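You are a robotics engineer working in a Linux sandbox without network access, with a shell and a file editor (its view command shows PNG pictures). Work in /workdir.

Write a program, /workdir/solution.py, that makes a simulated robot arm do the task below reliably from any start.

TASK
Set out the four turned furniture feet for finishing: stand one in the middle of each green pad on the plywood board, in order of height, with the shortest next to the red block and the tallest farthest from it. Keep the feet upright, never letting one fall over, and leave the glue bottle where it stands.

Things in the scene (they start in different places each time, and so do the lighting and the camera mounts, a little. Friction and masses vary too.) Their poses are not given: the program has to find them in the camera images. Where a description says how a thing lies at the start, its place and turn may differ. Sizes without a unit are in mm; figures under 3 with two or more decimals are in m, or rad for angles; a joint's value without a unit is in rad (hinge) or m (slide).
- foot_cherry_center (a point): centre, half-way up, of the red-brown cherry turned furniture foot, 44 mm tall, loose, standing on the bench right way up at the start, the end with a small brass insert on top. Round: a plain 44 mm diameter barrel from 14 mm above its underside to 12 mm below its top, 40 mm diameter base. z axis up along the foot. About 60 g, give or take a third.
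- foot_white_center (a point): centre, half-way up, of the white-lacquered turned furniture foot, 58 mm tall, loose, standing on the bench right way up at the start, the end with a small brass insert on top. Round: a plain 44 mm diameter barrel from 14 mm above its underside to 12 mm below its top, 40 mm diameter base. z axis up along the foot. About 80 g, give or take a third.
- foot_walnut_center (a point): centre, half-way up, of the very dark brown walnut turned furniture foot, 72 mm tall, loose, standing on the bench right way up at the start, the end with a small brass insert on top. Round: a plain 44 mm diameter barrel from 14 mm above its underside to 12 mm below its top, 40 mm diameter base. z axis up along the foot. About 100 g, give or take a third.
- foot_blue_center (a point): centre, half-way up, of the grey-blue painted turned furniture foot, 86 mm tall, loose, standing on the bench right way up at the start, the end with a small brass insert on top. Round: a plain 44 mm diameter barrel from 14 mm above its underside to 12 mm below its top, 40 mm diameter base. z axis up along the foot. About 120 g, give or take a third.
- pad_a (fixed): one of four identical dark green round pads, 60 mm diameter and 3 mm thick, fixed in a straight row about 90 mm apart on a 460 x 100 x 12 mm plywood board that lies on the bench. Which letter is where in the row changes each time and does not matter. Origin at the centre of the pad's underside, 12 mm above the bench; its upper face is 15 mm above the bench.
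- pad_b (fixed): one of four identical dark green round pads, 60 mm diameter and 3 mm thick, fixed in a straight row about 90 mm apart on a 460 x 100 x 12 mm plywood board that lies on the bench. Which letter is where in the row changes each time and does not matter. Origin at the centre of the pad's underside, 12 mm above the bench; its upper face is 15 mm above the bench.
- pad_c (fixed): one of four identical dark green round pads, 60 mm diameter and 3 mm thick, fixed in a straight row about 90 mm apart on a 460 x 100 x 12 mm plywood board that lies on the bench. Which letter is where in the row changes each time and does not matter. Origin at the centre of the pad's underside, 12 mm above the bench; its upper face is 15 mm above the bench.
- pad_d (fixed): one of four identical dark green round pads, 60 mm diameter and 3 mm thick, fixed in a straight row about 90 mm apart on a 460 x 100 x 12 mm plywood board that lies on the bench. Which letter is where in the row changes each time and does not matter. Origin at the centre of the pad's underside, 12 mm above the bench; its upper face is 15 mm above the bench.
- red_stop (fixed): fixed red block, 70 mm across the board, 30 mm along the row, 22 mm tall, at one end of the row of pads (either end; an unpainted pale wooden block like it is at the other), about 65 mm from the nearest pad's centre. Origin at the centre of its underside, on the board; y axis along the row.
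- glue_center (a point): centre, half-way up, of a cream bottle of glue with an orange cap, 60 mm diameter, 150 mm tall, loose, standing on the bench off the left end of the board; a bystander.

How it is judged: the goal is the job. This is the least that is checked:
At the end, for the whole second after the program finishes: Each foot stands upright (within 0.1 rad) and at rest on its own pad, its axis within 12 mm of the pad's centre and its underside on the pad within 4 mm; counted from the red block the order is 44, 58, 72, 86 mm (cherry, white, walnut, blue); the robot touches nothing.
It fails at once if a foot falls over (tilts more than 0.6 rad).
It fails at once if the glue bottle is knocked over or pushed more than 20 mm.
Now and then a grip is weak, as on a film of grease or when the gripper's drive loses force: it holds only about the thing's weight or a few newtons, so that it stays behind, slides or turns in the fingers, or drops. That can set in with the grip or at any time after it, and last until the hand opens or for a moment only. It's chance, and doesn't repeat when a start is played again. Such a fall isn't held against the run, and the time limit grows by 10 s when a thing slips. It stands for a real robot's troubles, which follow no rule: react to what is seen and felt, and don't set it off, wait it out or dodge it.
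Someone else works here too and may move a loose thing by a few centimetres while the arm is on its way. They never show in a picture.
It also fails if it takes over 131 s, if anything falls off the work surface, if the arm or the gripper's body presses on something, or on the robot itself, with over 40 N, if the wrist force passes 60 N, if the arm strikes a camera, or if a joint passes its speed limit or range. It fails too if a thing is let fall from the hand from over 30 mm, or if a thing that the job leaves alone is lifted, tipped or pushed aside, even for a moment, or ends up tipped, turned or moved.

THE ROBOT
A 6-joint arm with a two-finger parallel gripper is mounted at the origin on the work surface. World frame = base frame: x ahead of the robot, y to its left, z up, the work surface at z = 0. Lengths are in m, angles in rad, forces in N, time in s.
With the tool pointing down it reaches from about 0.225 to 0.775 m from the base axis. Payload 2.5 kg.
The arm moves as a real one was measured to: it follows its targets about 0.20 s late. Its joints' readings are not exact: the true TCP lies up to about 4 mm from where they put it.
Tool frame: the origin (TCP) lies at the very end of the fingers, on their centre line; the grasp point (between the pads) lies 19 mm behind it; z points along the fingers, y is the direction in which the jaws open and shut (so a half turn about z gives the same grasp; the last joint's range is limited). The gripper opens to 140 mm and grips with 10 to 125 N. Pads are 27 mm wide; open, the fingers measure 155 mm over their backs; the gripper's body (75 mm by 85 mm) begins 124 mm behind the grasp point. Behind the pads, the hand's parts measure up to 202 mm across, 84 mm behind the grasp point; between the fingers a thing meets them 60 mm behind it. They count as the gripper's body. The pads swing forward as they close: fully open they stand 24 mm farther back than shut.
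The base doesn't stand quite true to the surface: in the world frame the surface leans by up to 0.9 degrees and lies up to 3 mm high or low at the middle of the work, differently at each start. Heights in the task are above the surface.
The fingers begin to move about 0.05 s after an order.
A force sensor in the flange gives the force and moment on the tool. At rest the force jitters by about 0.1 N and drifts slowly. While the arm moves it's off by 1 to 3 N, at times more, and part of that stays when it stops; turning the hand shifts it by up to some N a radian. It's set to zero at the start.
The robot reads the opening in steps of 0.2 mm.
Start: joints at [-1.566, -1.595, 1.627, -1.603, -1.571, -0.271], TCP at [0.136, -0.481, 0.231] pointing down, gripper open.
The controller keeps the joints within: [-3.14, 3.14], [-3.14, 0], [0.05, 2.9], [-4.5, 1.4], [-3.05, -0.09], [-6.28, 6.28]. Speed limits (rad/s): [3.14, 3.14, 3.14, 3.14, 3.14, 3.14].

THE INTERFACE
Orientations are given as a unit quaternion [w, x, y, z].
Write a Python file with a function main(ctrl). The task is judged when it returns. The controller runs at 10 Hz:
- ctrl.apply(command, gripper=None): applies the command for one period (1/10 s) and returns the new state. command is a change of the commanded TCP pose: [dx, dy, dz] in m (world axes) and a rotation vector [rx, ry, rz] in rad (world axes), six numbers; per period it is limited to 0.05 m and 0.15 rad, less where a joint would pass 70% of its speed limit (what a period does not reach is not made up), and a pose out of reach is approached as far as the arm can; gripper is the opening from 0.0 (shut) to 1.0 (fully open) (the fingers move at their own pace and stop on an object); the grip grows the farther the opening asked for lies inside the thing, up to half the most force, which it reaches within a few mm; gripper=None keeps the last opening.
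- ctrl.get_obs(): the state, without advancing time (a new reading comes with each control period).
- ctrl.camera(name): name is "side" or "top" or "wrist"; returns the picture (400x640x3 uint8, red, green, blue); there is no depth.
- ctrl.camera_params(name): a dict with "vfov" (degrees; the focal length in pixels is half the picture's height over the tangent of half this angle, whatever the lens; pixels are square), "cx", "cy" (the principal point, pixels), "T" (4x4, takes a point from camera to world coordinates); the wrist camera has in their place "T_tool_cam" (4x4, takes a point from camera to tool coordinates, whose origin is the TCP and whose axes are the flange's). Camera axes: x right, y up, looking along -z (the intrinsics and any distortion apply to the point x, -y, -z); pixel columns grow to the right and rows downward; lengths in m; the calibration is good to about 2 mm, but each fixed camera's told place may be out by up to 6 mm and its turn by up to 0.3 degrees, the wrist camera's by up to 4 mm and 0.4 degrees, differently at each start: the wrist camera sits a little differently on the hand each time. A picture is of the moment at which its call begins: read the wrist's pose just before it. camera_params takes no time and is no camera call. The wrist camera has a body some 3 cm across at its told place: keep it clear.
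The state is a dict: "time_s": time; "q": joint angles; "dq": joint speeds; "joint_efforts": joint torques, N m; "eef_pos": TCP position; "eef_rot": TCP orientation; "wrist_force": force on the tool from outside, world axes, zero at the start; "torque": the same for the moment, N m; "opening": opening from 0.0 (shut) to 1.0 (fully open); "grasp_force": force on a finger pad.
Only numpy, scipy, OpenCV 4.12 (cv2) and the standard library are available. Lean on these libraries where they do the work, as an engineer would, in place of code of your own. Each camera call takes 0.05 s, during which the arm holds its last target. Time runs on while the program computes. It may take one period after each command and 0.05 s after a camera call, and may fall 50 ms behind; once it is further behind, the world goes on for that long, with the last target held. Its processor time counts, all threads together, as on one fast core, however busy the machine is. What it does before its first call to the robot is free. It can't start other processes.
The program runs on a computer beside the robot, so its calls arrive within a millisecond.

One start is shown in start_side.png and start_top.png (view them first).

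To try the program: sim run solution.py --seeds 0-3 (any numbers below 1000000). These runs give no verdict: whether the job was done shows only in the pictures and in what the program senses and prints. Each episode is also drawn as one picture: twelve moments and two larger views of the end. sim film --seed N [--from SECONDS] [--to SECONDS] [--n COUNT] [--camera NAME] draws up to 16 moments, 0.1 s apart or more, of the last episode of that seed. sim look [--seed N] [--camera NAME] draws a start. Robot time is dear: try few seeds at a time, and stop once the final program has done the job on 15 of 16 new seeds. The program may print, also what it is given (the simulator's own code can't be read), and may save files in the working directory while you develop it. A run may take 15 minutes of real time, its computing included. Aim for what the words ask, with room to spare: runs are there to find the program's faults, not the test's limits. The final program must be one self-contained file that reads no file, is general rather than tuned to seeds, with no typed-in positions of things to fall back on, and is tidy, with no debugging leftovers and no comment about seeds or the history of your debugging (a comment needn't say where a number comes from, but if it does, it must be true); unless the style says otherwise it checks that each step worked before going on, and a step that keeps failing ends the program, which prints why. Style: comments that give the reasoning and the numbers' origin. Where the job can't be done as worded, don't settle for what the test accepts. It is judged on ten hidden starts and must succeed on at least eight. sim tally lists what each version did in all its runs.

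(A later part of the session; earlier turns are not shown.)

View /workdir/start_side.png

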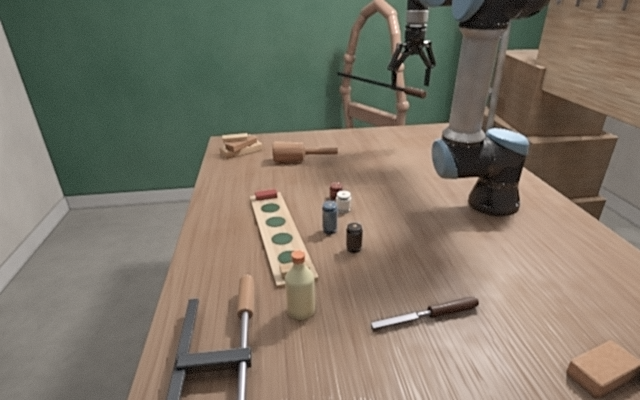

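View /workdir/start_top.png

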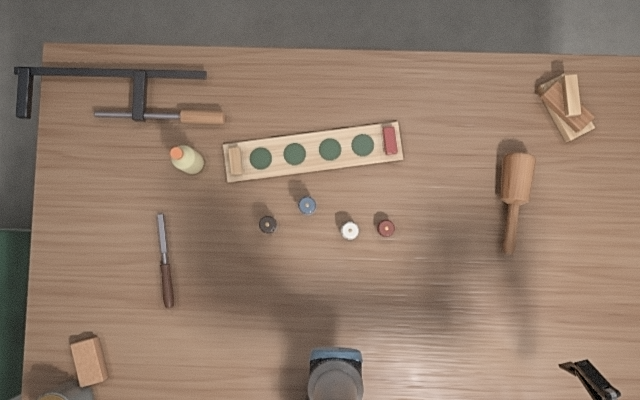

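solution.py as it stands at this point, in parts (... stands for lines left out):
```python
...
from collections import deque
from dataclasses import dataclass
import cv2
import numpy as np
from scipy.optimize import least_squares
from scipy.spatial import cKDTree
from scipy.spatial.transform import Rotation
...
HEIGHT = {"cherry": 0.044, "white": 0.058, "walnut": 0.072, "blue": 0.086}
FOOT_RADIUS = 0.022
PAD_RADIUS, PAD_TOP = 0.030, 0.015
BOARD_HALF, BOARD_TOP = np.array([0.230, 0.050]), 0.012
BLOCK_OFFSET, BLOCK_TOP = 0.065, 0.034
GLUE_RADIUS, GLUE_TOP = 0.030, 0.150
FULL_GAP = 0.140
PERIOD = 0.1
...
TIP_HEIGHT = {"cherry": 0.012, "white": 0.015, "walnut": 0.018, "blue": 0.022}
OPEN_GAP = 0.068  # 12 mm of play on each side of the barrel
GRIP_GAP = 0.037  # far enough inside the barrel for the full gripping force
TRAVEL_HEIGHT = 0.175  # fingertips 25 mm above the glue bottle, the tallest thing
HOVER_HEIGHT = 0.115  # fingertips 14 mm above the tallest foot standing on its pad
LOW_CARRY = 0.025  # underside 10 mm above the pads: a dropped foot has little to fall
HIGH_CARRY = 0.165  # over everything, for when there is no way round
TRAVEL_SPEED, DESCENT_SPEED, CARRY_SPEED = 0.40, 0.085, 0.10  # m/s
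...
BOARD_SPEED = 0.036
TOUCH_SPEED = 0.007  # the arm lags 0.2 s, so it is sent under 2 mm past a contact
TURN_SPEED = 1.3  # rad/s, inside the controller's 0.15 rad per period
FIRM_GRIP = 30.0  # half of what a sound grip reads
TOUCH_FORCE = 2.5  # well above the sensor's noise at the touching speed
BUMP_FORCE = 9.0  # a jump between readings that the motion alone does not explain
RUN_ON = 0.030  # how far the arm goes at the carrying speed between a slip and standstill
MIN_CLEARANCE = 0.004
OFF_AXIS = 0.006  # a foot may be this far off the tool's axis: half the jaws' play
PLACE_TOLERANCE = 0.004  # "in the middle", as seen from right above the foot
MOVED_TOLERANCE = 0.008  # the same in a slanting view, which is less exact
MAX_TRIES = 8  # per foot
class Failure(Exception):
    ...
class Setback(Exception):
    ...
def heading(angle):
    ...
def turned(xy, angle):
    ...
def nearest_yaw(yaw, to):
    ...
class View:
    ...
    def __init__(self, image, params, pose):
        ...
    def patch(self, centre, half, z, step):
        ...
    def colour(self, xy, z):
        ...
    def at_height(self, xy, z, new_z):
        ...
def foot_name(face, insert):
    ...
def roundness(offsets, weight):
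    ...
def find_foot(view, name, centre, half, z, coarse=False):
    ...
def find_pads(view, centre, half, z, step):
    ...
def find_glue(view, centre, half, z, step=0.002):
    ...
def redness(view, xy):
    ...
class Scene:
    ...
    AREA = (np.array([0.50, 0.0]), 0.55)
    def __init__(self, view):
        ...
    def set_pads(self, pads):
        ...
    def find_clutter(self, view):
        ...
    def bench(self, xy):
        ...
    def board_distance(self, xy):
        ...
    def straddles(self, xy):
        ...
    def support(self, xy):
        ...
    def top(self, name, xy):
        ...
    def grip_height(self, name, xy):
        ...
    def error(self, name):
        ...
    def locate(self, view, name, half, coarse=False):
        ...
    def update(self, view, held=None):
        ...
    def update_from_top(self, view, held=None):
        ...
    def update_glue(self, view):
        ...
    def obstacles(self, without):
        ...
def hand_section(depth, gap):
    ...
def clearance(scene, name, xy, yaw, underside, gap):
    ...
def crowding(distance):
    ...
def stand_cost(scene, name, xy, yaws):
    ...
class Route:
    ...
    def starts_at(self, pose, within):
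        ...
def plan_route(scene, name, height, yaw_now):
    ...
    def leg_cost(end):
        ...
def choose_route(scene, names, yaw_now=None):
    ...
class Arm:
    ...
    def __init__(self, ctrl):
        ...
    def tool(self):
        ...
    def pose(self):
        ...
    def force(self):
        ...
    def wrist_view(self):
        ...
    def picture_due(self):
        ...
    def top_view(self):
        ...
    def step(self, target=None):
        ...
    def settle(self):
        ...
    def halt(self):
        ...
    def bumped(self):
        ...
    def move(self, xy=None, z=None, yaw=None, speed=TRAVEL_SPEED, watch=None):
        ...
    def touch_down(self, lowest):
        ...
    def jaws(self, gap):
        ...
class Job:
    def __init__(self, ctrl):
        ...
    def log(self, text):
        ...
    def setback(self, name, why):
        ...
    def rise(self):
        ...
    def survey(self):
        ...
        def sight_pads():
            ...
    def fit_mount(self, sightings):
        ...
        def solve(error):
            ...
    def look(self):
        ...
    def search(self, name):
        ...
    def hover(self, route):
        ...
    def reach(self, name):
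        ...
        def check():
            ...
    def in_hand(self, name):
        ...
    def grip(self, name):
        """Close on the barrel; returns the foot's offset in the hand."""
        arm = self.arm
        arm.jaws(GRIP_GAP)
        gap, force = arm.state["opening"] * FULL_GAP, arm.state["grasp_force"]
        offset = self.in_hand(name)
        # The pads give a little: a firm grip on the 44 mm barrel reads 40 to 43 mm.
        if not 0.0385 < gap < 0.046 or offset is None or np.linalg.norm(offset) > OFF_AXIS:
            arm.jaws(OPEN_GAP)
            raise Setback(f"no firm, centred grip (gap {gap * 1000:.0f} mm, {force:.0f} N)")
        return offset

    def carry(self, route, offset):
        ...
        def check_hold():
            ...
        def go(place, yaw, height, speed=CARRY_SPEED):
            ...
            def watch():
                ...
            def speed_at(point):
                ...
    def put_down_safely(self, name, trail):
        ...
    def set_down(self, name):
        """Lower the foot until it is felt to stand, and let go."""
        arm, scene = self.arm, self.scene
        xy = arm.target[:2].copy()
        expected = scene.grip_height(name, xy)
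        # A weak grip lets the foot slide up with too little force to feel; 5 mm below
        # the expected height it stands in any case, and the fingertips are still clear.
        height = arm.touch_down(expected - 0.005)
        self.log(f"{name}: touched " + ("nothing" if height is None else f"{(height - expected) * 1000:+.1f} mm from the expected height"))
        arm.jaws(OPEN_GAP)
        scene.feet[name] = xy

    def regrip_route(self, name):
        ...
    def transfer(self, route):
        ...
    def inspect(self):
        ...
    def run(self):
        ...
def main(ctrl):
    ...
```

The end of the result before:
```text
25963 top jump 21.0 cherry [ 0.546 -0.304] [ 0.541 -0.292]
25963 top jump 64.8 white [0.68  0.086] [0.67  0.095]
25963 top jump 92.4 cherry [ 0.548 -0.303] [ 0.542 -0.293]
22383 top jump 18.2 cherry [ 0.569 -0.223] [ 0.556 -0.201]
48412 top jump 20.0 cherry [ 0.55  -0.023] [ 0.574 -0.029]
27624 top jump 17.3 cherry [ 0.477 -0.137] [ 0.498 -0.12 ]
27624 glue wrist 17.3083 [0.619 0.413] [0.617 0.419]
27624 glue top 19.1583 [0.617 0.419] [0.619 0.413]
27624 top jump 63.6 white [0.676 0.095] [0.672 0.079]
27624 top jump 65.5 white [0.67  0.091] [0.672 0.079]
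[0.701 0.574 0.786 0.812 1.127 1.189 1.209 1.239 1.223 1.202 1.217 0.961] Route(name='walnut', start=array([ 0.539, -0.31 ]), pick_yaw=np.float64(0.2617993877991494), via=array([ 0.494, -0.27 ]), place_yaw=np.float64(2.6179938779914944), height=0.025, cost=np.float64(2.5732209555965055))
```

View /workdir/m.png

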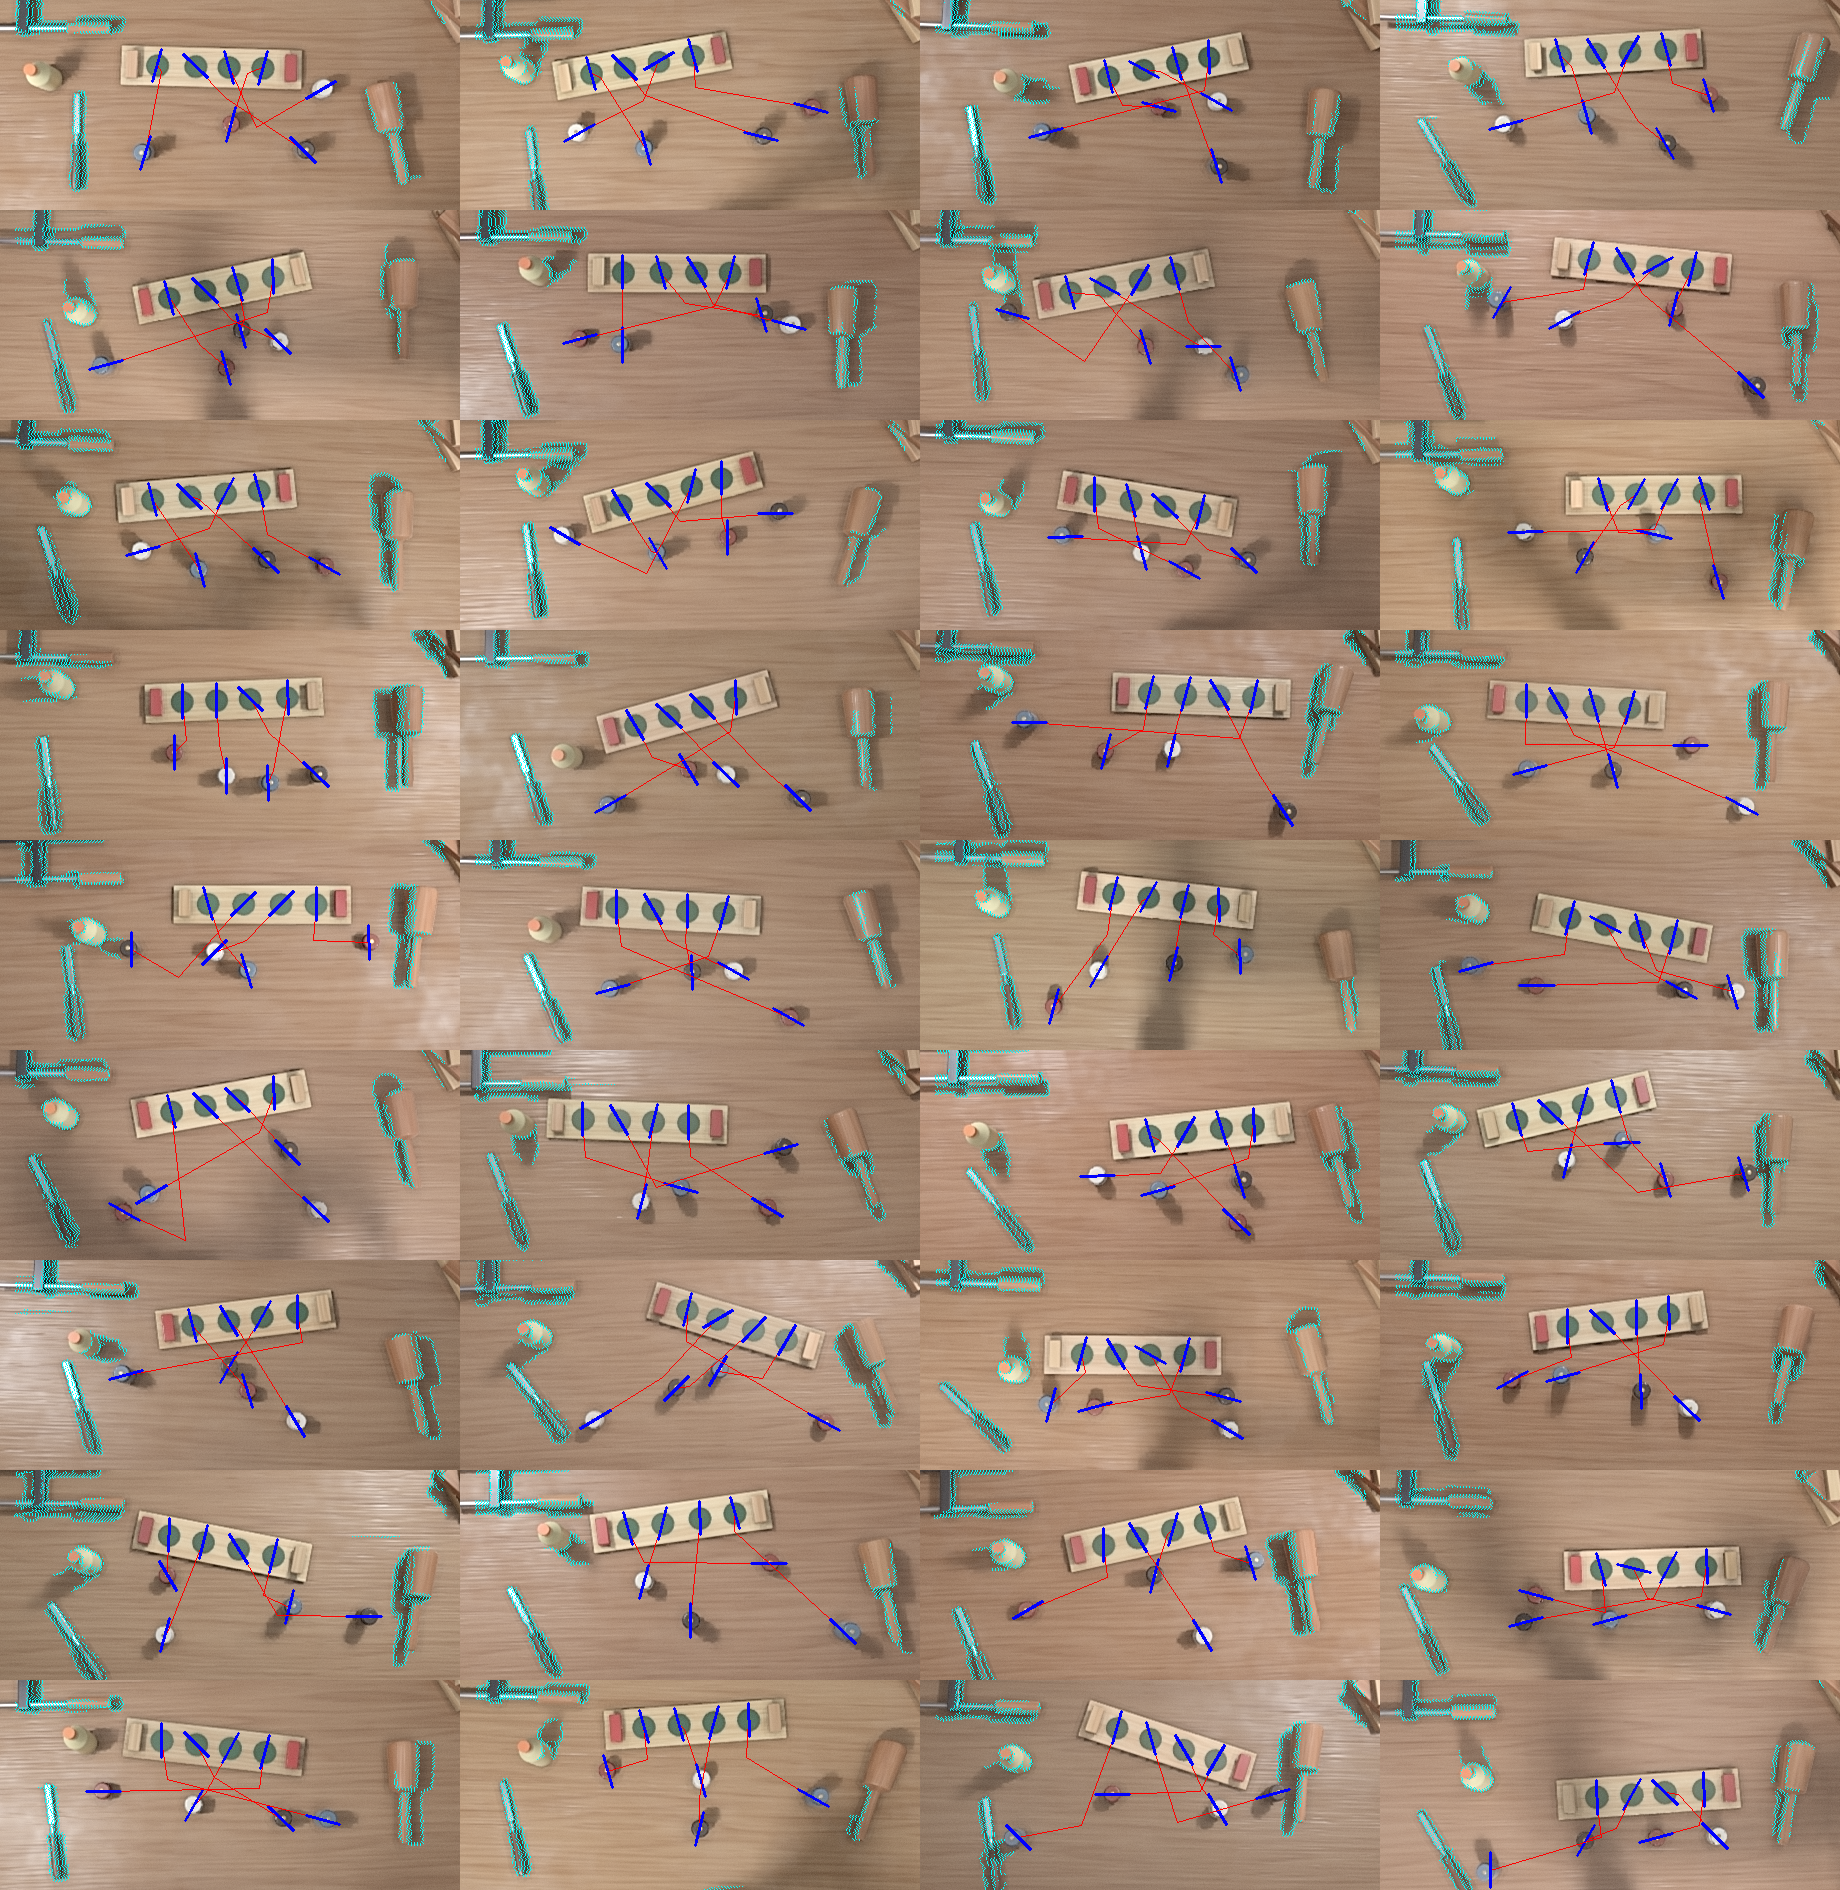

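```bash
cd /workdir; python3 - <<'E'
s=open('solution.py').read()
import re
a=s.index("        height = arm.touch_down(expected - 0.005)"); b=s.index("        arm.jaws(OPEN_GAP)\n        scene.feet[name] = xy")
s=s[:a]+"        arm.touch_down(expected - 0.005)\n"+s[b:]
open('solution.py','w').write(s)
E
cat solution.py; python3 -m pyflakes solution.py
```

```text
"""Stand four furniture feet on the green pads, shortest next to the red block.

1. The top camera finds the feet, the pads, the red block and the glue bottle.
2. The wrist camera looks at the pads from several sides and the fingertips touch
   the two end pads. That gives the bench's height and lean, and the wrist
   camera's true place on the hand, in the arm's own coordinates.
3. Each foot is gripped from above, carried low round the other things and
   lowered until it is felt to touch. Its brass insert is watched all the way.
4. A last look confirms every foot; one that is off its pad is set again.

Lengths are in m, angles in rad, forces in N. The tool always points down, so a
pose is (x, y, z, yaw), where yaw is the heading of the tool's x axis (the
camera's side); the jaws move at right angles to it.
"""
from collections import deque
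from dataclasses import dataclass

import cv2
import numpy as np
from scipy.optimize import least_squares
from scipy.spatial import cKDTree
from scipy.spatial.transform import Rotation

# Sizes from the task sheet. The feet are listed in their order from the red block.
HEIGHT = {"cherry": 0.044, "white": 0.058, "walnut": 0.072, "blue": 0.086}
FOOT_RADIUS = 0.022
PAD_RADIUS, PAD_TOP = 0.030, 0.015
BOARD_HALF, BOARD_TOP = np.array([0.230, 0.050]), 0.012
BLOCK_OFFSET, BLOCK_TOP = 0.065, 0.034
GLUE_RADIUS, GLUE_TOP = 0.030, 0.150
FULL_GAP = 0.140
PERIOD = 0.1

# Height of the fingertips above a foot's underside. The pads then cover the barrel
# from near its lower end to its upper end, centred above the centre of mass, and the
# foot's top stays short of the hand, which it would meet 79 mm behind the tips.
TIP_HEIGHT = {"cherry": 0.012, "white": 0.015, "walnut": 0.018, "blue": 0.022}
OPEN_GAP = 0.068  # 12 mm of play on each side of the barrel
GRIP_GAP = 0.037  # far enough inside the barrel for the full gripping force
TRAVEL_HEIGHT = 0.175  # fingertips 25 mm above the glue bottle, the tallest thing
HOVER_HEIGHT = 0.115  # fingertips 14 mm above the tallest foot standing on its pad
LOW_CARRY = 0.025  # underside 10 mm above the pads: a dropped foot has little to fall
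HIGH_CARRY = 0.165  # over everything, for when there is no way round

TRAVEL_SPEED, DESCENT_SPEED, CARRY_SPEED = 0.40, 0.085, 0.10  # m/s
# A foot that drops by the board can jam against its edge or a pad's before the arm
# stops, with a force that grows with the speed.
BOARD_SPEED = 0.036
TOUCH_SPEED = 0.007  # the arm lags 0.2 s, so it is sent under 2 mm past a contact
TURN_SPEED = 1.3  # rad/s, inside the controller's 0.15 rad per period
FIRM_GRIP = 30.0  # half of what a sound grip reads
TOUCH_FORCE = 2.5  # well above the sensor's noise at the touching speed
BUMP_FORCE = 9.0  # a jump between readings that the motion alone does not explain

RUN_ON = 0.030  # how far the arm goes at the carrying speed between a slip and standstill
MIN_CLEARANCE = 0.004
OFF_AXIS = 0.006  # a foot may be this far off the tool's axis: half the jaws' play
PLACE_TOLERANCE = 0.004  # "in the middle", as seen from right above the foot
MOVED_TOLERANCE = 0.008  # the same in a slanting view, which is less exact
MAX_TRIES = 8  # per foot


class Failure(Exception):
    """The job cannot go on."""


class Setback(Exception):
    """This try went wrong, but another can follow."""


def heading(angle):
    return np.array([np.cos(angle), np.sin(angle)])


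def turned(xy, angle):
    return np.array([[np.cos(angle), -np.sin(angle)], [np.sin(angle), np.cos(angle)]]) @ xy


def nearest_yaw(yaw, to):
    """The yaw closest to `to` that gives the same grasp, kept within half a turn."""
    options = yaw + np.pi * np.arange(-3, 4)
    options = options[np.abs(options) <= np.pi]
    return options[np.argmin(np.abs(options - to))]


# --------------------------------------------------------------------------- vision

class View:
    """A picture with the pose of the camera that took it."""

    def __init__(self, image, params, pose):
        self.image, self.pose = image, np.array(pose)
        focal = image.shape[0] / 2 / np.tan(np.radians(params["vfov"]) / 2)
        # The signs turn the camera's axes (y up, looking along -z) into pixel axes.
        self.matrix = np.array([[focal, 0, -params["cx"]], [0, -focal, -params["cy"]], [0, 0, -1]])

    def patch(self, centre, half, z, step):
        """The level plane at height z, seen square on: pixel [i, j] shows the point
        corner + step * (i, j). Whatever lies in that plane has its true size."""
        n = int(round(half / step))
        corner = np.asarray(centre) - n * step
        to_world = np.array([[0, step, corner[0]], [step, 0, corner[1]], [0, 0, z], [0, 0, 1]])
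        warp = self.matrix @ np.linalg.inv(self.pose)[:3] @ to_world
        rgb = cv2.warpPerspective(self.image, warp, (2 * n + 1, 2 * n + 1),
                                  flags=cv2.INTER_LINEAR | cv2.WARP_INVERSE_MAP,
                                  borderMode=cv2.BORDER_REPLICATE)
        return rgb.astype(np.float32), corner

    def colour(self, xy, z):
        """Mean colour of a spot about 1 cm across."""
        return self.patch(xy, 0.005, z, 0.0025)[0].mean(axis=(0, 1))

    def at_height(self, xy, z, new_z):
        """Where the line of sight through (xy, z) crosses the height new_z."""
        eye = self.pose[:3, 3]
        return eye[:2] + (xy - eye[:2]) * (eye[2] - new_z) / (eye[2] - z)


def foot_name(face, insert):
    """Which foot has a top face of this colour. The brass is the yardstick for
    brightness: white lacquer is about as bright or brighter, walnut half as bright."""
    red, green, blue = face
    if blue - red > 4:
        return "blue"
    if red - green > 13 + 0.1 * red:  # holds in shadow and in glare
        return "cherry"
    return "white" if green > 0.75 * insert[1] else "walnut"


def roundness(offsets, weight):
    """A blob's least over its greatest second moment: 1 for a disc."""
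    least, greatest = np.linalg.eigvalsh(np.cov(offsets.reshape(2, -1), aweights=weight.ravel()))
    return least / greatest


def find_foot(view, name, centre, half, z, coarse=False):
    """Centre of the named foot's brass insert in the plane z, or None if it is not
    seen. Without a name any foot will do. `coarse` is for the distant top camera.

    Brass is much yellower (green minus blue) than any of the four finishes, so an
    insert is a spot that is yellower than every point of a ring around it.
    """
    step = 0.002 if coarse else 0.001
    rgb, corner = view.patch(centre, half + 0.014, z, step)
    rgb = cv2.GaussianBlur(rgb, (0, 0), 0.75)
    yellow = rgb[..., 1] - rgb[..., 2]
    # 12.5 mm is midway between the insert's edge and the edge of the top face.
    ring = np.round(heading(np.arange(12) * np.pi / 6).T * 0.0125 / step).astype(int)
    m = ring.max()
    kernel = np.zeros((2 * m + 1, 2 * m + 1), np.uint8)
    kernel[tuple((ring + m).T)] = 1
    contrast = yellow - cv2.dilate(yellow, kernel)
    # Measured: in the top camera inserts stand out by 7 levels or more and other spots
    # by up to 4; in the sharper wrist camera by about 30 or more, and up to 14.
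    peaks = (contrast == cv2.dilate(contrast, np.ones_like(kernel))) & (contrast > (5 if coarse else 16))
    for peak in sorted(np.argwhere(peaks[m:-m, m:-m]) + m, key=lambda p: -contrast[tuple(p)]):
        around = tuple((peak + ring).T)
        face, insert = np.median(rgb[around], axis=0), rgb[tuple(peak)]
        if name is not None and foot_name(face, insert) != name:
            continue
        spot = yellow[peak[0] - m:peak[0] + m + 1, peak[1] - m:peak[1] + m + 1]
        level = (spot - np.median(yellow[around])) / (spot[m, m] - np.median(yellow[around]))
        weight = np.clip(5 * (level - 0.4), 0, 1)  # a soft cut at half the contrast
        offsets = np.indices(spot.shape) - m
        weight[np.hypot(*offsets) > 0.85 * m] = 0
        # Whole inserts measure 8 to 11 mm across, are round, and have at least 28% less
        # blue than green. That rules out half-hidden ones, and pale wood (21% at most)
        # showing through the gaps in the black fingers.
        radius = step * np.sqrt(weight.sum() / np.pi)
        if coarse or (0.0036 < radius < 0.0062 and roundness(offsets, weight) > 0.72
                      and insert[2] < 0.77 * insert[1]):
            return corner + step * (peak + (offsets * weight).sum(axis=(1, 2)) / weight.sum())
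    return None


def find_pads(view, centre, half, z, step):
    """Centres of the whole, uncovered green pads in the plane z."""
    rgb, corner = view.patch(centre, half, z, step)
    rgb = cv2.GaussianBlur(rgb, (0, 0), 1)
    green = (rgb[..., 1] - rgb[..., 0]) / (rgb[..., 1] + rgb[..., 0] + 20)
    pads = []
    # Wood is redder than green. Glare pales a pad and the light's tint shifts the
    # wood, so several cuts are tried; only one that leaves a 60 mm disc counts.
    for cut in (-0.01, 0.02, -0.03):
        mask = (green > cut).astype(np.uint8)
        for outline in cv2.findContours(mask, cv2.RETR_LIST, cv2.CHAIN_APPROX_NONE)[0]:
            radius = cv2.minEnclosingCircle(outline)[1]
            moments = cv2.moments(outline)
            if abs(radius * step - PAD_RADIUS) < 0.006 and moments["m00"] > 0.88 * np.pi * radius ** 2:
                xy = corner + step * np.array([moments["m01"], moments["m10"]]) / moments["m00"]
                if all(np.linalg.norm(xy - pad) > PAD_RADIUS for pad in pads):
                    pads.append(xy)
    return pads


def find_glue(view, centre, half, z, step=0.002):
    """Centre of the orange cap in the plane z, or None."""
    rgb, corner = view.patch(centre, half, z, step)
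    red, green, blue = cv2.split(cv2.GaussianBlur(rgb, (0, 0), 0.005 / step))
    # Orange falls from red to green and on to blue; the red things lack the second fall.
    orange = np.minimum(red - green, 2 * (green - blue))
    peak = np.unravel_index(orange.argmax(), orange.shape)
    if orange[peak] < 48:  # caps scored 53 or more, wood mostly under 45
        return None
    labels = cv2.connectedComponents((orange > 0.85 * orange[peak]).astype(np.uint8))[1]
    cap = np.argwhere(labels == labels[peak])
    if np.ptp(cap, axis=0).max() * step > 0.05:  # too large for the cap
        return None
    return corner + step * cap.mean(axis=0)


def redness(view, xy):
    red, green, _ = view.colour(xy, BLOCK_TOP)
    return (red - green) / red


# ---------------------------------------------------------------------------- scene

class Scene:
    """What is known of the bench, in the arm's coordinates."""

    # The half of the arm's reach that lies ahead of it: centre and half-width.
    AREA = (np.array([0.50, 0.0]), 0.55)

    def __init__(self, view):
        self.level, self.slope = 0.0, np.zeros(2)
        pads = find_pads(view, *self.AREA, PAD_TOP, 0.002)
        if len(pads) != 4:
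            raise Setback(f"{len(pads)} green pads are seen instead of 4")
        pads = np.array(sorted(pads, key=lambda xy: xy[1]))
        along = (pads[-1] - pads[0]) / np.linalg.norm(pads[-1] - pads[0])
        first, last = (redness(view, xy) for xy in
                       (pads[0] - BLOCK_OFFSET * along, pads[-1] + BLOCK_OFFSET * along))
        if abs(first - last) < 0.1:
            raise Setback("the red block cannot be told from the pale one")
        self.set_pads(pads if first > last else pads[::-1])

        self.feet = {}
        for name, height in HEIGHT.items():
            self.feet[name] = find_foot(view, name, *self.AREA, height, coarse=True)
            if self.feet[name] is None:
                raise Setback(f"the {name} foot is not seen")
        left_end = pads[-1] + 0.2 * along
        self.glue = find_glue(view, left_end, 0.25, GLUE_TOP)
        if self.glue is None:
            raise Setback("the glue bottle is not seen")
        self.clutter = self.find_clutter(view)

    def set_pads(self, pads):
        self.pads = dict(zip(HEIGHT, pads))
        self.centre = pads.mean(axis=0)
        self.along = (pads[-1] - pads[0]) / np.linalg.norm(pads[-1] - pads[0])
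        self.across = np.array([-self.along[1], self.along[0]])
        # The yaw at which the row runs across the wrist camera's picture.
        self.facing = nearest_yaw(np.arctan2(self.across[1], self.across[0]), 0)

    def find_clutter(self, view):
        """Outline points of the tools lying about: long, sharp edges that belong to
        nothing known. Some shadows get in too, so they only steer a choice."""
        step = 0.0025
        rgb, corner = view.patch(*self.AREA, 0.02, step)
        light = np.log(cv2.GaussianBlur(rgb, (0, 0), 1.2).sum(axis=2) + 30)
        edges = np.hypot(*np.gradient(light)) > 0.04  # above the bench's grain
        xy = corner + step * np.moveaxis(np.indices(edges.shape), 0, -1)
        edges &= self.board_distance(xy) > 0.02
        for known in self.feet.values():
            edges &= np.linalg.norm(xy - known, axis=-1) > 0.035
        _, labels, stats, _ = cv2.connectedComponentsWithStats(edges.astype(np.uint8))
        long = stats[:, 2:4].max(axis=1) * step > 0.09  # longer than a foot's shadow
        return cKDTree(xy[edges & long[labels]])

    def bench(self, xy):
        return self.level + self.slope @ (xy - self.centre)

    def board_distance(self, xy):
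        """Distance from the board's outline, negative over the board."""
        local = np.abs((xy - self.centre) @ np.column_stack([self.along, self.across]))
        beyond = local - BOARD_HALF
        return np.linalg.norm(np.maximum(beyond, 0), axis=-1) + np.minimum(beyond.max(axis=-1), 0)

    def straddles(self, xy):
        """Would a foot set down here tip off the board's edge? It is safe with its whole
        base on the board, or with its barrel 4 mm clear of it."""
        distance = self.board_distance(xy)
        return (distance > -0.020) & (distance < FOOT_RADIUS + 0.004)

    def support(self, xy):
        """Height above the bench of what a foot at xy stands on."""
        if min(np.linalg.norm(xy - pad) for pad in self.pads.values()) < PAD_RADIUS + 0.015:
            return PAD_TOP
        return BOARD_TOP if self.board_distance(xy) < 0 else 0.0

    def top(self, name, xy):
        return self.bench(xy) + self.support(xy) + HEIGHT[name]

    def grip_height(self, name, xy):
        return self.bench(xy) + self.support(xy) + TIP_HEIGHT[name]

    def error(self, name):
        return np.linalg.norm(self.feet[name] - self.pads[name])

    def locate(self, view, name, half, coarse=False):
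        """Where the view shows the foot standing, within `half` of its last place."""
        last = self.feet[name]
        z = self.top(name, last)
        # An insert right at the known place needs no colour test, which shadows can upset.
        xy = find_foot(view, None, last, 0.007, z, coarse)
        if xy is None:
            xy = find_foot(view, name, last, half, z, coarse)
        return None if xy is None else view.at_height(xy, z, self.top(name, xy))

    def update(self, view, held=None):
< truncated lines 313-574 >
...t 60 mm/s, so that they nudge a foot and do not strike it."""
        for self.gap in np.linspace(self.gap, gap, int(np.ceil(abs(gap - self.gap) / 0.006)) + 1)[1:]:
            self.step()
        self.step()
        self.step()


# -------------------------------------------------------------------------- the job

class Job:
    def __init__(self, ctrl):
        self.arm = Arm(ctrl)
        self.setbacks = dict.fromkeys(HEIGHT, 0)
        for tries_left in (2, 1, 0):
            try:
                self.scene = Scene(self.arm.top_view())
                break
            except Setback as why:
                if not tries_left:
                    raise Failure(why)
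                self.arm.step()

    def log(self, text):
        print(f"{self.arm.state['time_s']:6.1f} s  {text}")

    def setback(self, name, why):
        self.log(f"{name}: {why}")
        self.setbacks[name] += 1

    def rise(self):
        self.arm.move(z=self.scene.bench(self.arm.target[:2]) + TRAVEL_HEIGHT, speed=0.25)

    def survey(self):
        """Measure the pads, the bench and the wrist camera's mount."""
        arm, scene = self.arm, self.scene
        rough = np.array(list(scene.pads.values()))
        facing = scene.facing
        sightings = []  # (pad's index, tool pose, line of sight in camera axes)

        def sight_pads():
            arm.settle()
            view = arm.wrist_view()
            for xy in find_pads(view, scene.centre, 0.19, PAD_TOP, 0.001):
                ray = view.pose[:3, :3].T @ (np.append(xy, PAD_TOP) - view.pose[:3, 3])
                sightings.append((np.linalg.norm(rough - xy, axis=1).argmin(), arm.tool(), ray))

        # An error in the camera's mount turns with the hand and the pads do not, so
        # views from opposite sides tell the two apart.
        for turn in (-np.pi / 2, np.pi / 2):
            arm.move(scene.centre, TRAVEL_HEIGHT, facing + turn)
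            sight_pads()

        arm.gap = 0.0  # shut, the fingers end exactly at the TCP
        ends = sorted(rough[[0, -1]], key=lambda xy: xy[1])
        arm.move(ends[0], yaw=facing)
        sight_pads()
        levels = []
        for xy in ends:
            arm.move(xy, speed=0.25)
            # The bench's offset (3 mm), its lean (4 mm here) and the arm's error (4 mm).
            arm.move(z=PAD_TOP + 0.012, speed=0.2)
            sight_pads()
            height = arm.touch_down(PAD_TOP - 0.014)
            if height is None:
                raise Failure("the fingertips did not meet the pad")
            levels.append(height - PAD_TOP)
            arm.move(z=0.06, speed=0.2)
        scene.level = np.mean(levels)
        scene.slope = (levels[1] - levels[0]) * (ends[1] - ends[0]) / np.sum((ends[1] - ends[0]) ** 2)
        arm.gap = OPEN_GAP
        self.rise()
        self.fit_mount(sightings)
        arm.top_shift = scene.centre - rough.mean(axis=0)

    def fit_mount(self, sightings):
        """Correct the wrist camera's mount so that all sightings of a pad agree."""
        arm, scene = self.arm, self.scene
        index, tools, rays = (np.array(column) for column in zip(*sightings))
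        if len(set(index)) < 4 or len(index) < 8:
            raise Failure("the wrist camera saw too little of the pads")
        heights = np.array([scene.bench(xy) + PAD_TOP for xy in scene.pads.values()])[index]
        spread = np.array([0.0025] * 3 + [0.004] * 3)  # typical of the stated 4 mm and 0.4 degrees

        def solve(error):
            mount = arm.mount.copy()
            mount[:3, 3] += error[:3]
            mount[:3, :3] = Rotation.from_rotvec(error[3:]).as_matrix() @ mount[:3, :3]
            cameras = tools @ mount
            lines = np.einsum("nij,nj->ni", cameras[:, :3, :3], rays)
            eyes = cameras[:, :3, 3]
            points = (eyes + lines * ((heights - eyes[:, 2]) / lines[:, 2])[:, None])[:, :2]
            pads = np.array([points[index == i].mean(axis=0) for i in range(4)])
            return mount, pads, points - pads[index]

        # A sighting is taken to be good to 0.7 mm.
        fit = least_squares(lambda e: np.append(solve(e * spread)[2] / 0.0007, e), np.zeros(6), loss="soft_l1")
        arm.mount, pads, misfit = solve(fit.x * spread)
        scatter = np.sqrt(np.mean(misfit ** 2))
        if scatter > 0.003:
            raise Failure(f"the views of the pads disagree by {scatter * 1000:.1f} mm")
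        scene.set_pads(pads)
        self.log(f"surveyed: {len(index)} sightings agree to {scatter * 1000:.1f} mm, "
                 f"bench at {scene.level * 1000:+.1f} mm")

    def look(self):
        """Bring the scene up to date; returns the feet that the wrist camera saw."""
        self.arm.settle()
        self.scene.update_from_top(self.arm.top_view())
        view = self.arm.wrist_view()
        self.scene.update_glue(view)
        return self.scene.update(view)

    def search(self, name):
        """Look farther afield for a foot that is not where it was last seen, from higher
        up and from two sides, as the fingers hide part of each picture."""
        arm, scene = self.arm, self.scene
        for turn in (-0.7, 0.7):
            arm.move(0.9 * scene.feet[name], TRAVEL_HEIGHT + 0.08, scene.facing + turn)
            arm.settle()
            xy = scene.locate(arm.wrist_view(), name, 0.2)
            if xy is not None:
                scene.feet[name] = xy
                return
        raise Failure(f"the {name} foot is no longer seen standing; it may have fallen over")

    def hover(self, route):
        """Go above the foot and plan afresh from there, since things may have been
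        moved meanwhile. Returns the route that starts right below the hand."""
        arm, scene, name = self.arm, self.scene, route.name
        for _ in range(4):
            arm.move(route.start, scene.bench(route.start) + TRAVEL_HEIGHT,
                     nearest_yaw(route.pick_yaw, arm.target[3]))
            if name not in self.look():
                self.search(name)
                raise Setback("it was not where it had been seen")
            route = choose_route(scene, [name], arm.target[3])
            if route.starts_at(arm.target, 0.015):
                return route
        raise Setback("its place keeps changing")

    def reach(self, name):
        """Bring the open jaws down round the foot, watching that nothing moves."""
        arm, scene = self.arm, self.scene
        start = scene.feet[name]
        support = scene.support(start)

        def check():
            if name not in scene.update(arm.wrist_view()):
                raise Setback("it went out of sight on the way down")
            if np.linalg.norm(scene.feet[name] - arm.target[:2]) > OFF_AXIS:
                raise Setback("it was moved")
            if clearance(scene, name, arm.target[:2], arm.target[3], support, OPEN_GAP) < 0:
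                raise Setback("something was moved into the hand's way")

        arm.move(start, scene.bench(start) + HOVER_HEIGHT, speed=0.2)
        check()
        arm.move(scene.feet[name], scene.grip_height(name, start), speed=DESCENT_SPEED,
                 watch=lambda: arm.picture_due() and check())
        arm.settle()
        check()

    def in_hand(self, name):
        """Offset of the held foot's insert from the tool's axis, in axes that turn with
        the hand, supposing the foot is at the height where it was gripped. None if the
        insert is not there or the grip is weak."""
        arm = self.arm
        if arm.state["grasp_force"] < FIRM_GRIP:
            return None
        view = arm.wrist_view()
        pose = arm.pose()
        self.scene.update(view, held=name)
        xy = find_foot(view, None, pose[:2], 0.02, pose[2] - TIP_HEIGHT[name] + HEIGHT[name])
        return None if xy is None else turned(xy - pose[:2], -pose[3])

    def grip(self, name):
        """Close on the barrel; returns the foot's offset in the hand."""
        arm = self.arm
        arm.jaws(GRIP_GAP)
        gap, force = arm.state["opening"] * FULL_GAP, arm.state["grasp_force"]
        offset = self.in_hand(name)
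        # The pads give a little: a firm grip on the 44 mm barrel reads 40 to 43 mm.
        if not 0.0385 < gap < 0.046 or offset is None or np.linalg.norm(offset) > OFF_AXIS:
            arm.jaws(OPEN_GAP)
            raise Setback(f"no firm, centred grip (gap {gap * 1000:.0f} mm, {force:.0f} N)")
        return offset

    def carry(self, route, offset):
        """Take the gripped foot to just above its pad, or set it down on the way if it slips."""
        arm, scene, name = self.arm, self.scene, route.name
        trail = [arm.target.copy()]  # the poses at which the foot was seen to be held

        def check_hold():
            held = self.in_hand(name)
            # The camera looks in from one side, so sliding down by 5 mm, like tilting
            # by 0.1 rad, shifts the insert by about 2 mm.
            if held is None or np.linalg.norm(held - offset) > 0.002:
                raise Setback("the grip weakened or it slipped")
            trail.append(np.append(arm.state["eef_pos"], arm.target[3]))

        def go(place, yaw, height, speed=CARRY_SPEED):
            xy = place - turned(offset, yaw)

            def watch():
                if arm.picture_due() or arm.state["grasp_force"] < FIRM_GRIP:
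                    check_hold()
                # The fingers hide much of the way ahead from the wrist camera.
                if np.linalg.norm(arm.target[:2] - arm.top_pictured_at) > 0.06:
                    scene.update_from_top(arm.top_view(), held=name)
                ahead = np.linspace(arm.target[:2], xy, 30)
                if clearance(scene, name, ahead, arm.target[3], route.height, 2 * FOOT_RADIUS).min() < 0:
                    raise Setback("something was moved into its way")

            way = xy - arm.target[:2]
            direction = way / max(np.linalg.norm(way), 0.01)

            def speed_at(point):
                if scene.board_distance(point + RUN_ON * direction) < FOOT_RADIUS:
                    return BOARD_SPEED
                # Going sideways, the pads do not cage a foot that drops but drag it over,
                # by as much as the arm runs on. Going slower keeps that short.
                return speed * (1 - 0.45 * abs(heading(yaw) @ direction))

            arm.move(xy, scene.bench(xy) + height + TIP_HEIGHT[name], yaw, speed_at, watch)

        yaw, pad = arm.target[3], scene.pads[name]
        place_yaw = nearest_yaw(route.place_yaw, yaw)
        try:
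            go(arm.target[:2] + turned(offset, yaw), yaw, route.height, speed=0.05)
            go(route.via, yaw, route.height)
            go(route.via, place_yaw, route.height)
            go(pad, place_yaw, route.height)
            go(pad, place_yaw, PAD_TOP + 0.008)
            arm.settle()
            check_hold()
        except Setback:
            self.put_down_safely(name, trail)
            raise

    def put_down_safely(self, name, trail):
        """Back up to where the foot can stand, and lower it there."""
        arm, scene = self.arm, self.scene
        # If it has dropped, it landed between the last good picture and here.
        poses = [(arm.target + trail[-1]) / 2] + trail[::-1]
        pose = next((p for p in poses if not scene.straddles(p[:2])), trail[0])
        try:
            # The grip may have come back with the foot on the ground: lift it 2 mm clear.
            arm.move(pose[:2], arm.target[2] + 0.002, pose[3], speed=0.05)
        except Setback as why:  # blocked: here will have to do
            self.log(f"{name}: {why}")
        arm.settle()
        self.set_down(name)

    def set_down(self, name):
        """Lower the foot until it is felt to stand, and let go."""
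        arm, scene = self.arm, self.scene
        xy = arm.target[:2].copy()
        expected = scene.grip_height(name, xy)
        # A weak grip lets the foot slide up with too little force to feel; 5 mm below
        # the expected height it stands in any case, and the fingertips are still clear.
        arm.touch_down(expected - 0.005)
        arm.jaws(OPEN_GAP)
        scene.feet[name] = xy

    def regrip_route(self, name):
        """After letting go on the way: the onward route, with the jaws lowered to the
        gripping height again, or None if the foot has to be approached afresh."""
        arm, scene = self.arm, self.scene
        if name not in scene.update(arm.wrist_view()) or scene.error(name) <= PLACE_TOLERANCE:
            return None
        route = plan_route(scene, name, LOW_CARRY, arm.target[3])
        if np.isinf(route.cost) or not route.starts_at(arm.target, OFF_AXIS):
            return None
        arm.move(route.start, scene.grip_height(name, route.start), speed=0.05)
        arm.settle()
        return route

    def transfer(self, route):
        """Fetch a foot; returns whether it was then seen in the middle of its pad."""
        scene, name = self.scene, route.name
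        try:
            route = self.hover(route)
            if scene.error(name) <= PLACE_TOLERANCE:
                return True
            self.reach(name)
            while route and self.setbacks[name] < MAX_TRIES:
                try:
                    self.carry(route, self.grip(name))
                    self.set_down(name)
                    break
                except Setback as why:
                    self.setback(name, why)
                    route = self.regrip_route(name)
        except Setback as why:
            self.setback(name, why)
        self.rise()
        placed = name in self.look() and scene.error(name) <= PLACE_TOLERANCE
        if placed:
            self.log(f"{name}: placed")
        return placed

    def inspect(self):
        """Look along the whole row from above; returns the feet that were seen."""
        arm, scene = self.arm, self.scene
        arm.move(scene.centre - 0.04 * heading(scene.facing), yaw=scene.facing)
        return self.look()

    def run(self):
        scene = self.scene
        self.survey()
        self.look()
        waiting = set(HEIGHT)
        tries = dict.fromkeys(HEIGHT, 0)
        while waiting:
            route = choose_route(scene, [name for name in HEIGHT if name in waiting])
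            tries[route.name] += 1
            if tries[route.name] > MAX_TRIES or self.setbacks[route.name] >= MAX_TRIES:
                raise Failure(f"the {route.name} foot is not on its pad after {MAX_TRIES} tries")
            if self.transfer(route):
                waiting.remove(route.name)
            if not waiting:
                waiting = set(HEIGHT) - self.inspect()
            waiting |= {name for name in HEIGHT if scene.error(name) > MOVED_TOLERANCE}
        self.log("done; distances from the pads' middles: "
                 + ", ".join(f"{name} {scene.error(name) * 1000:.1f} mm" for name in HEIGHT))


def main(ctrl):
    try:
        Job(ctrl).run()
    except (Failure, Setback) as why:
        print(f"Stopped: {why}")
```

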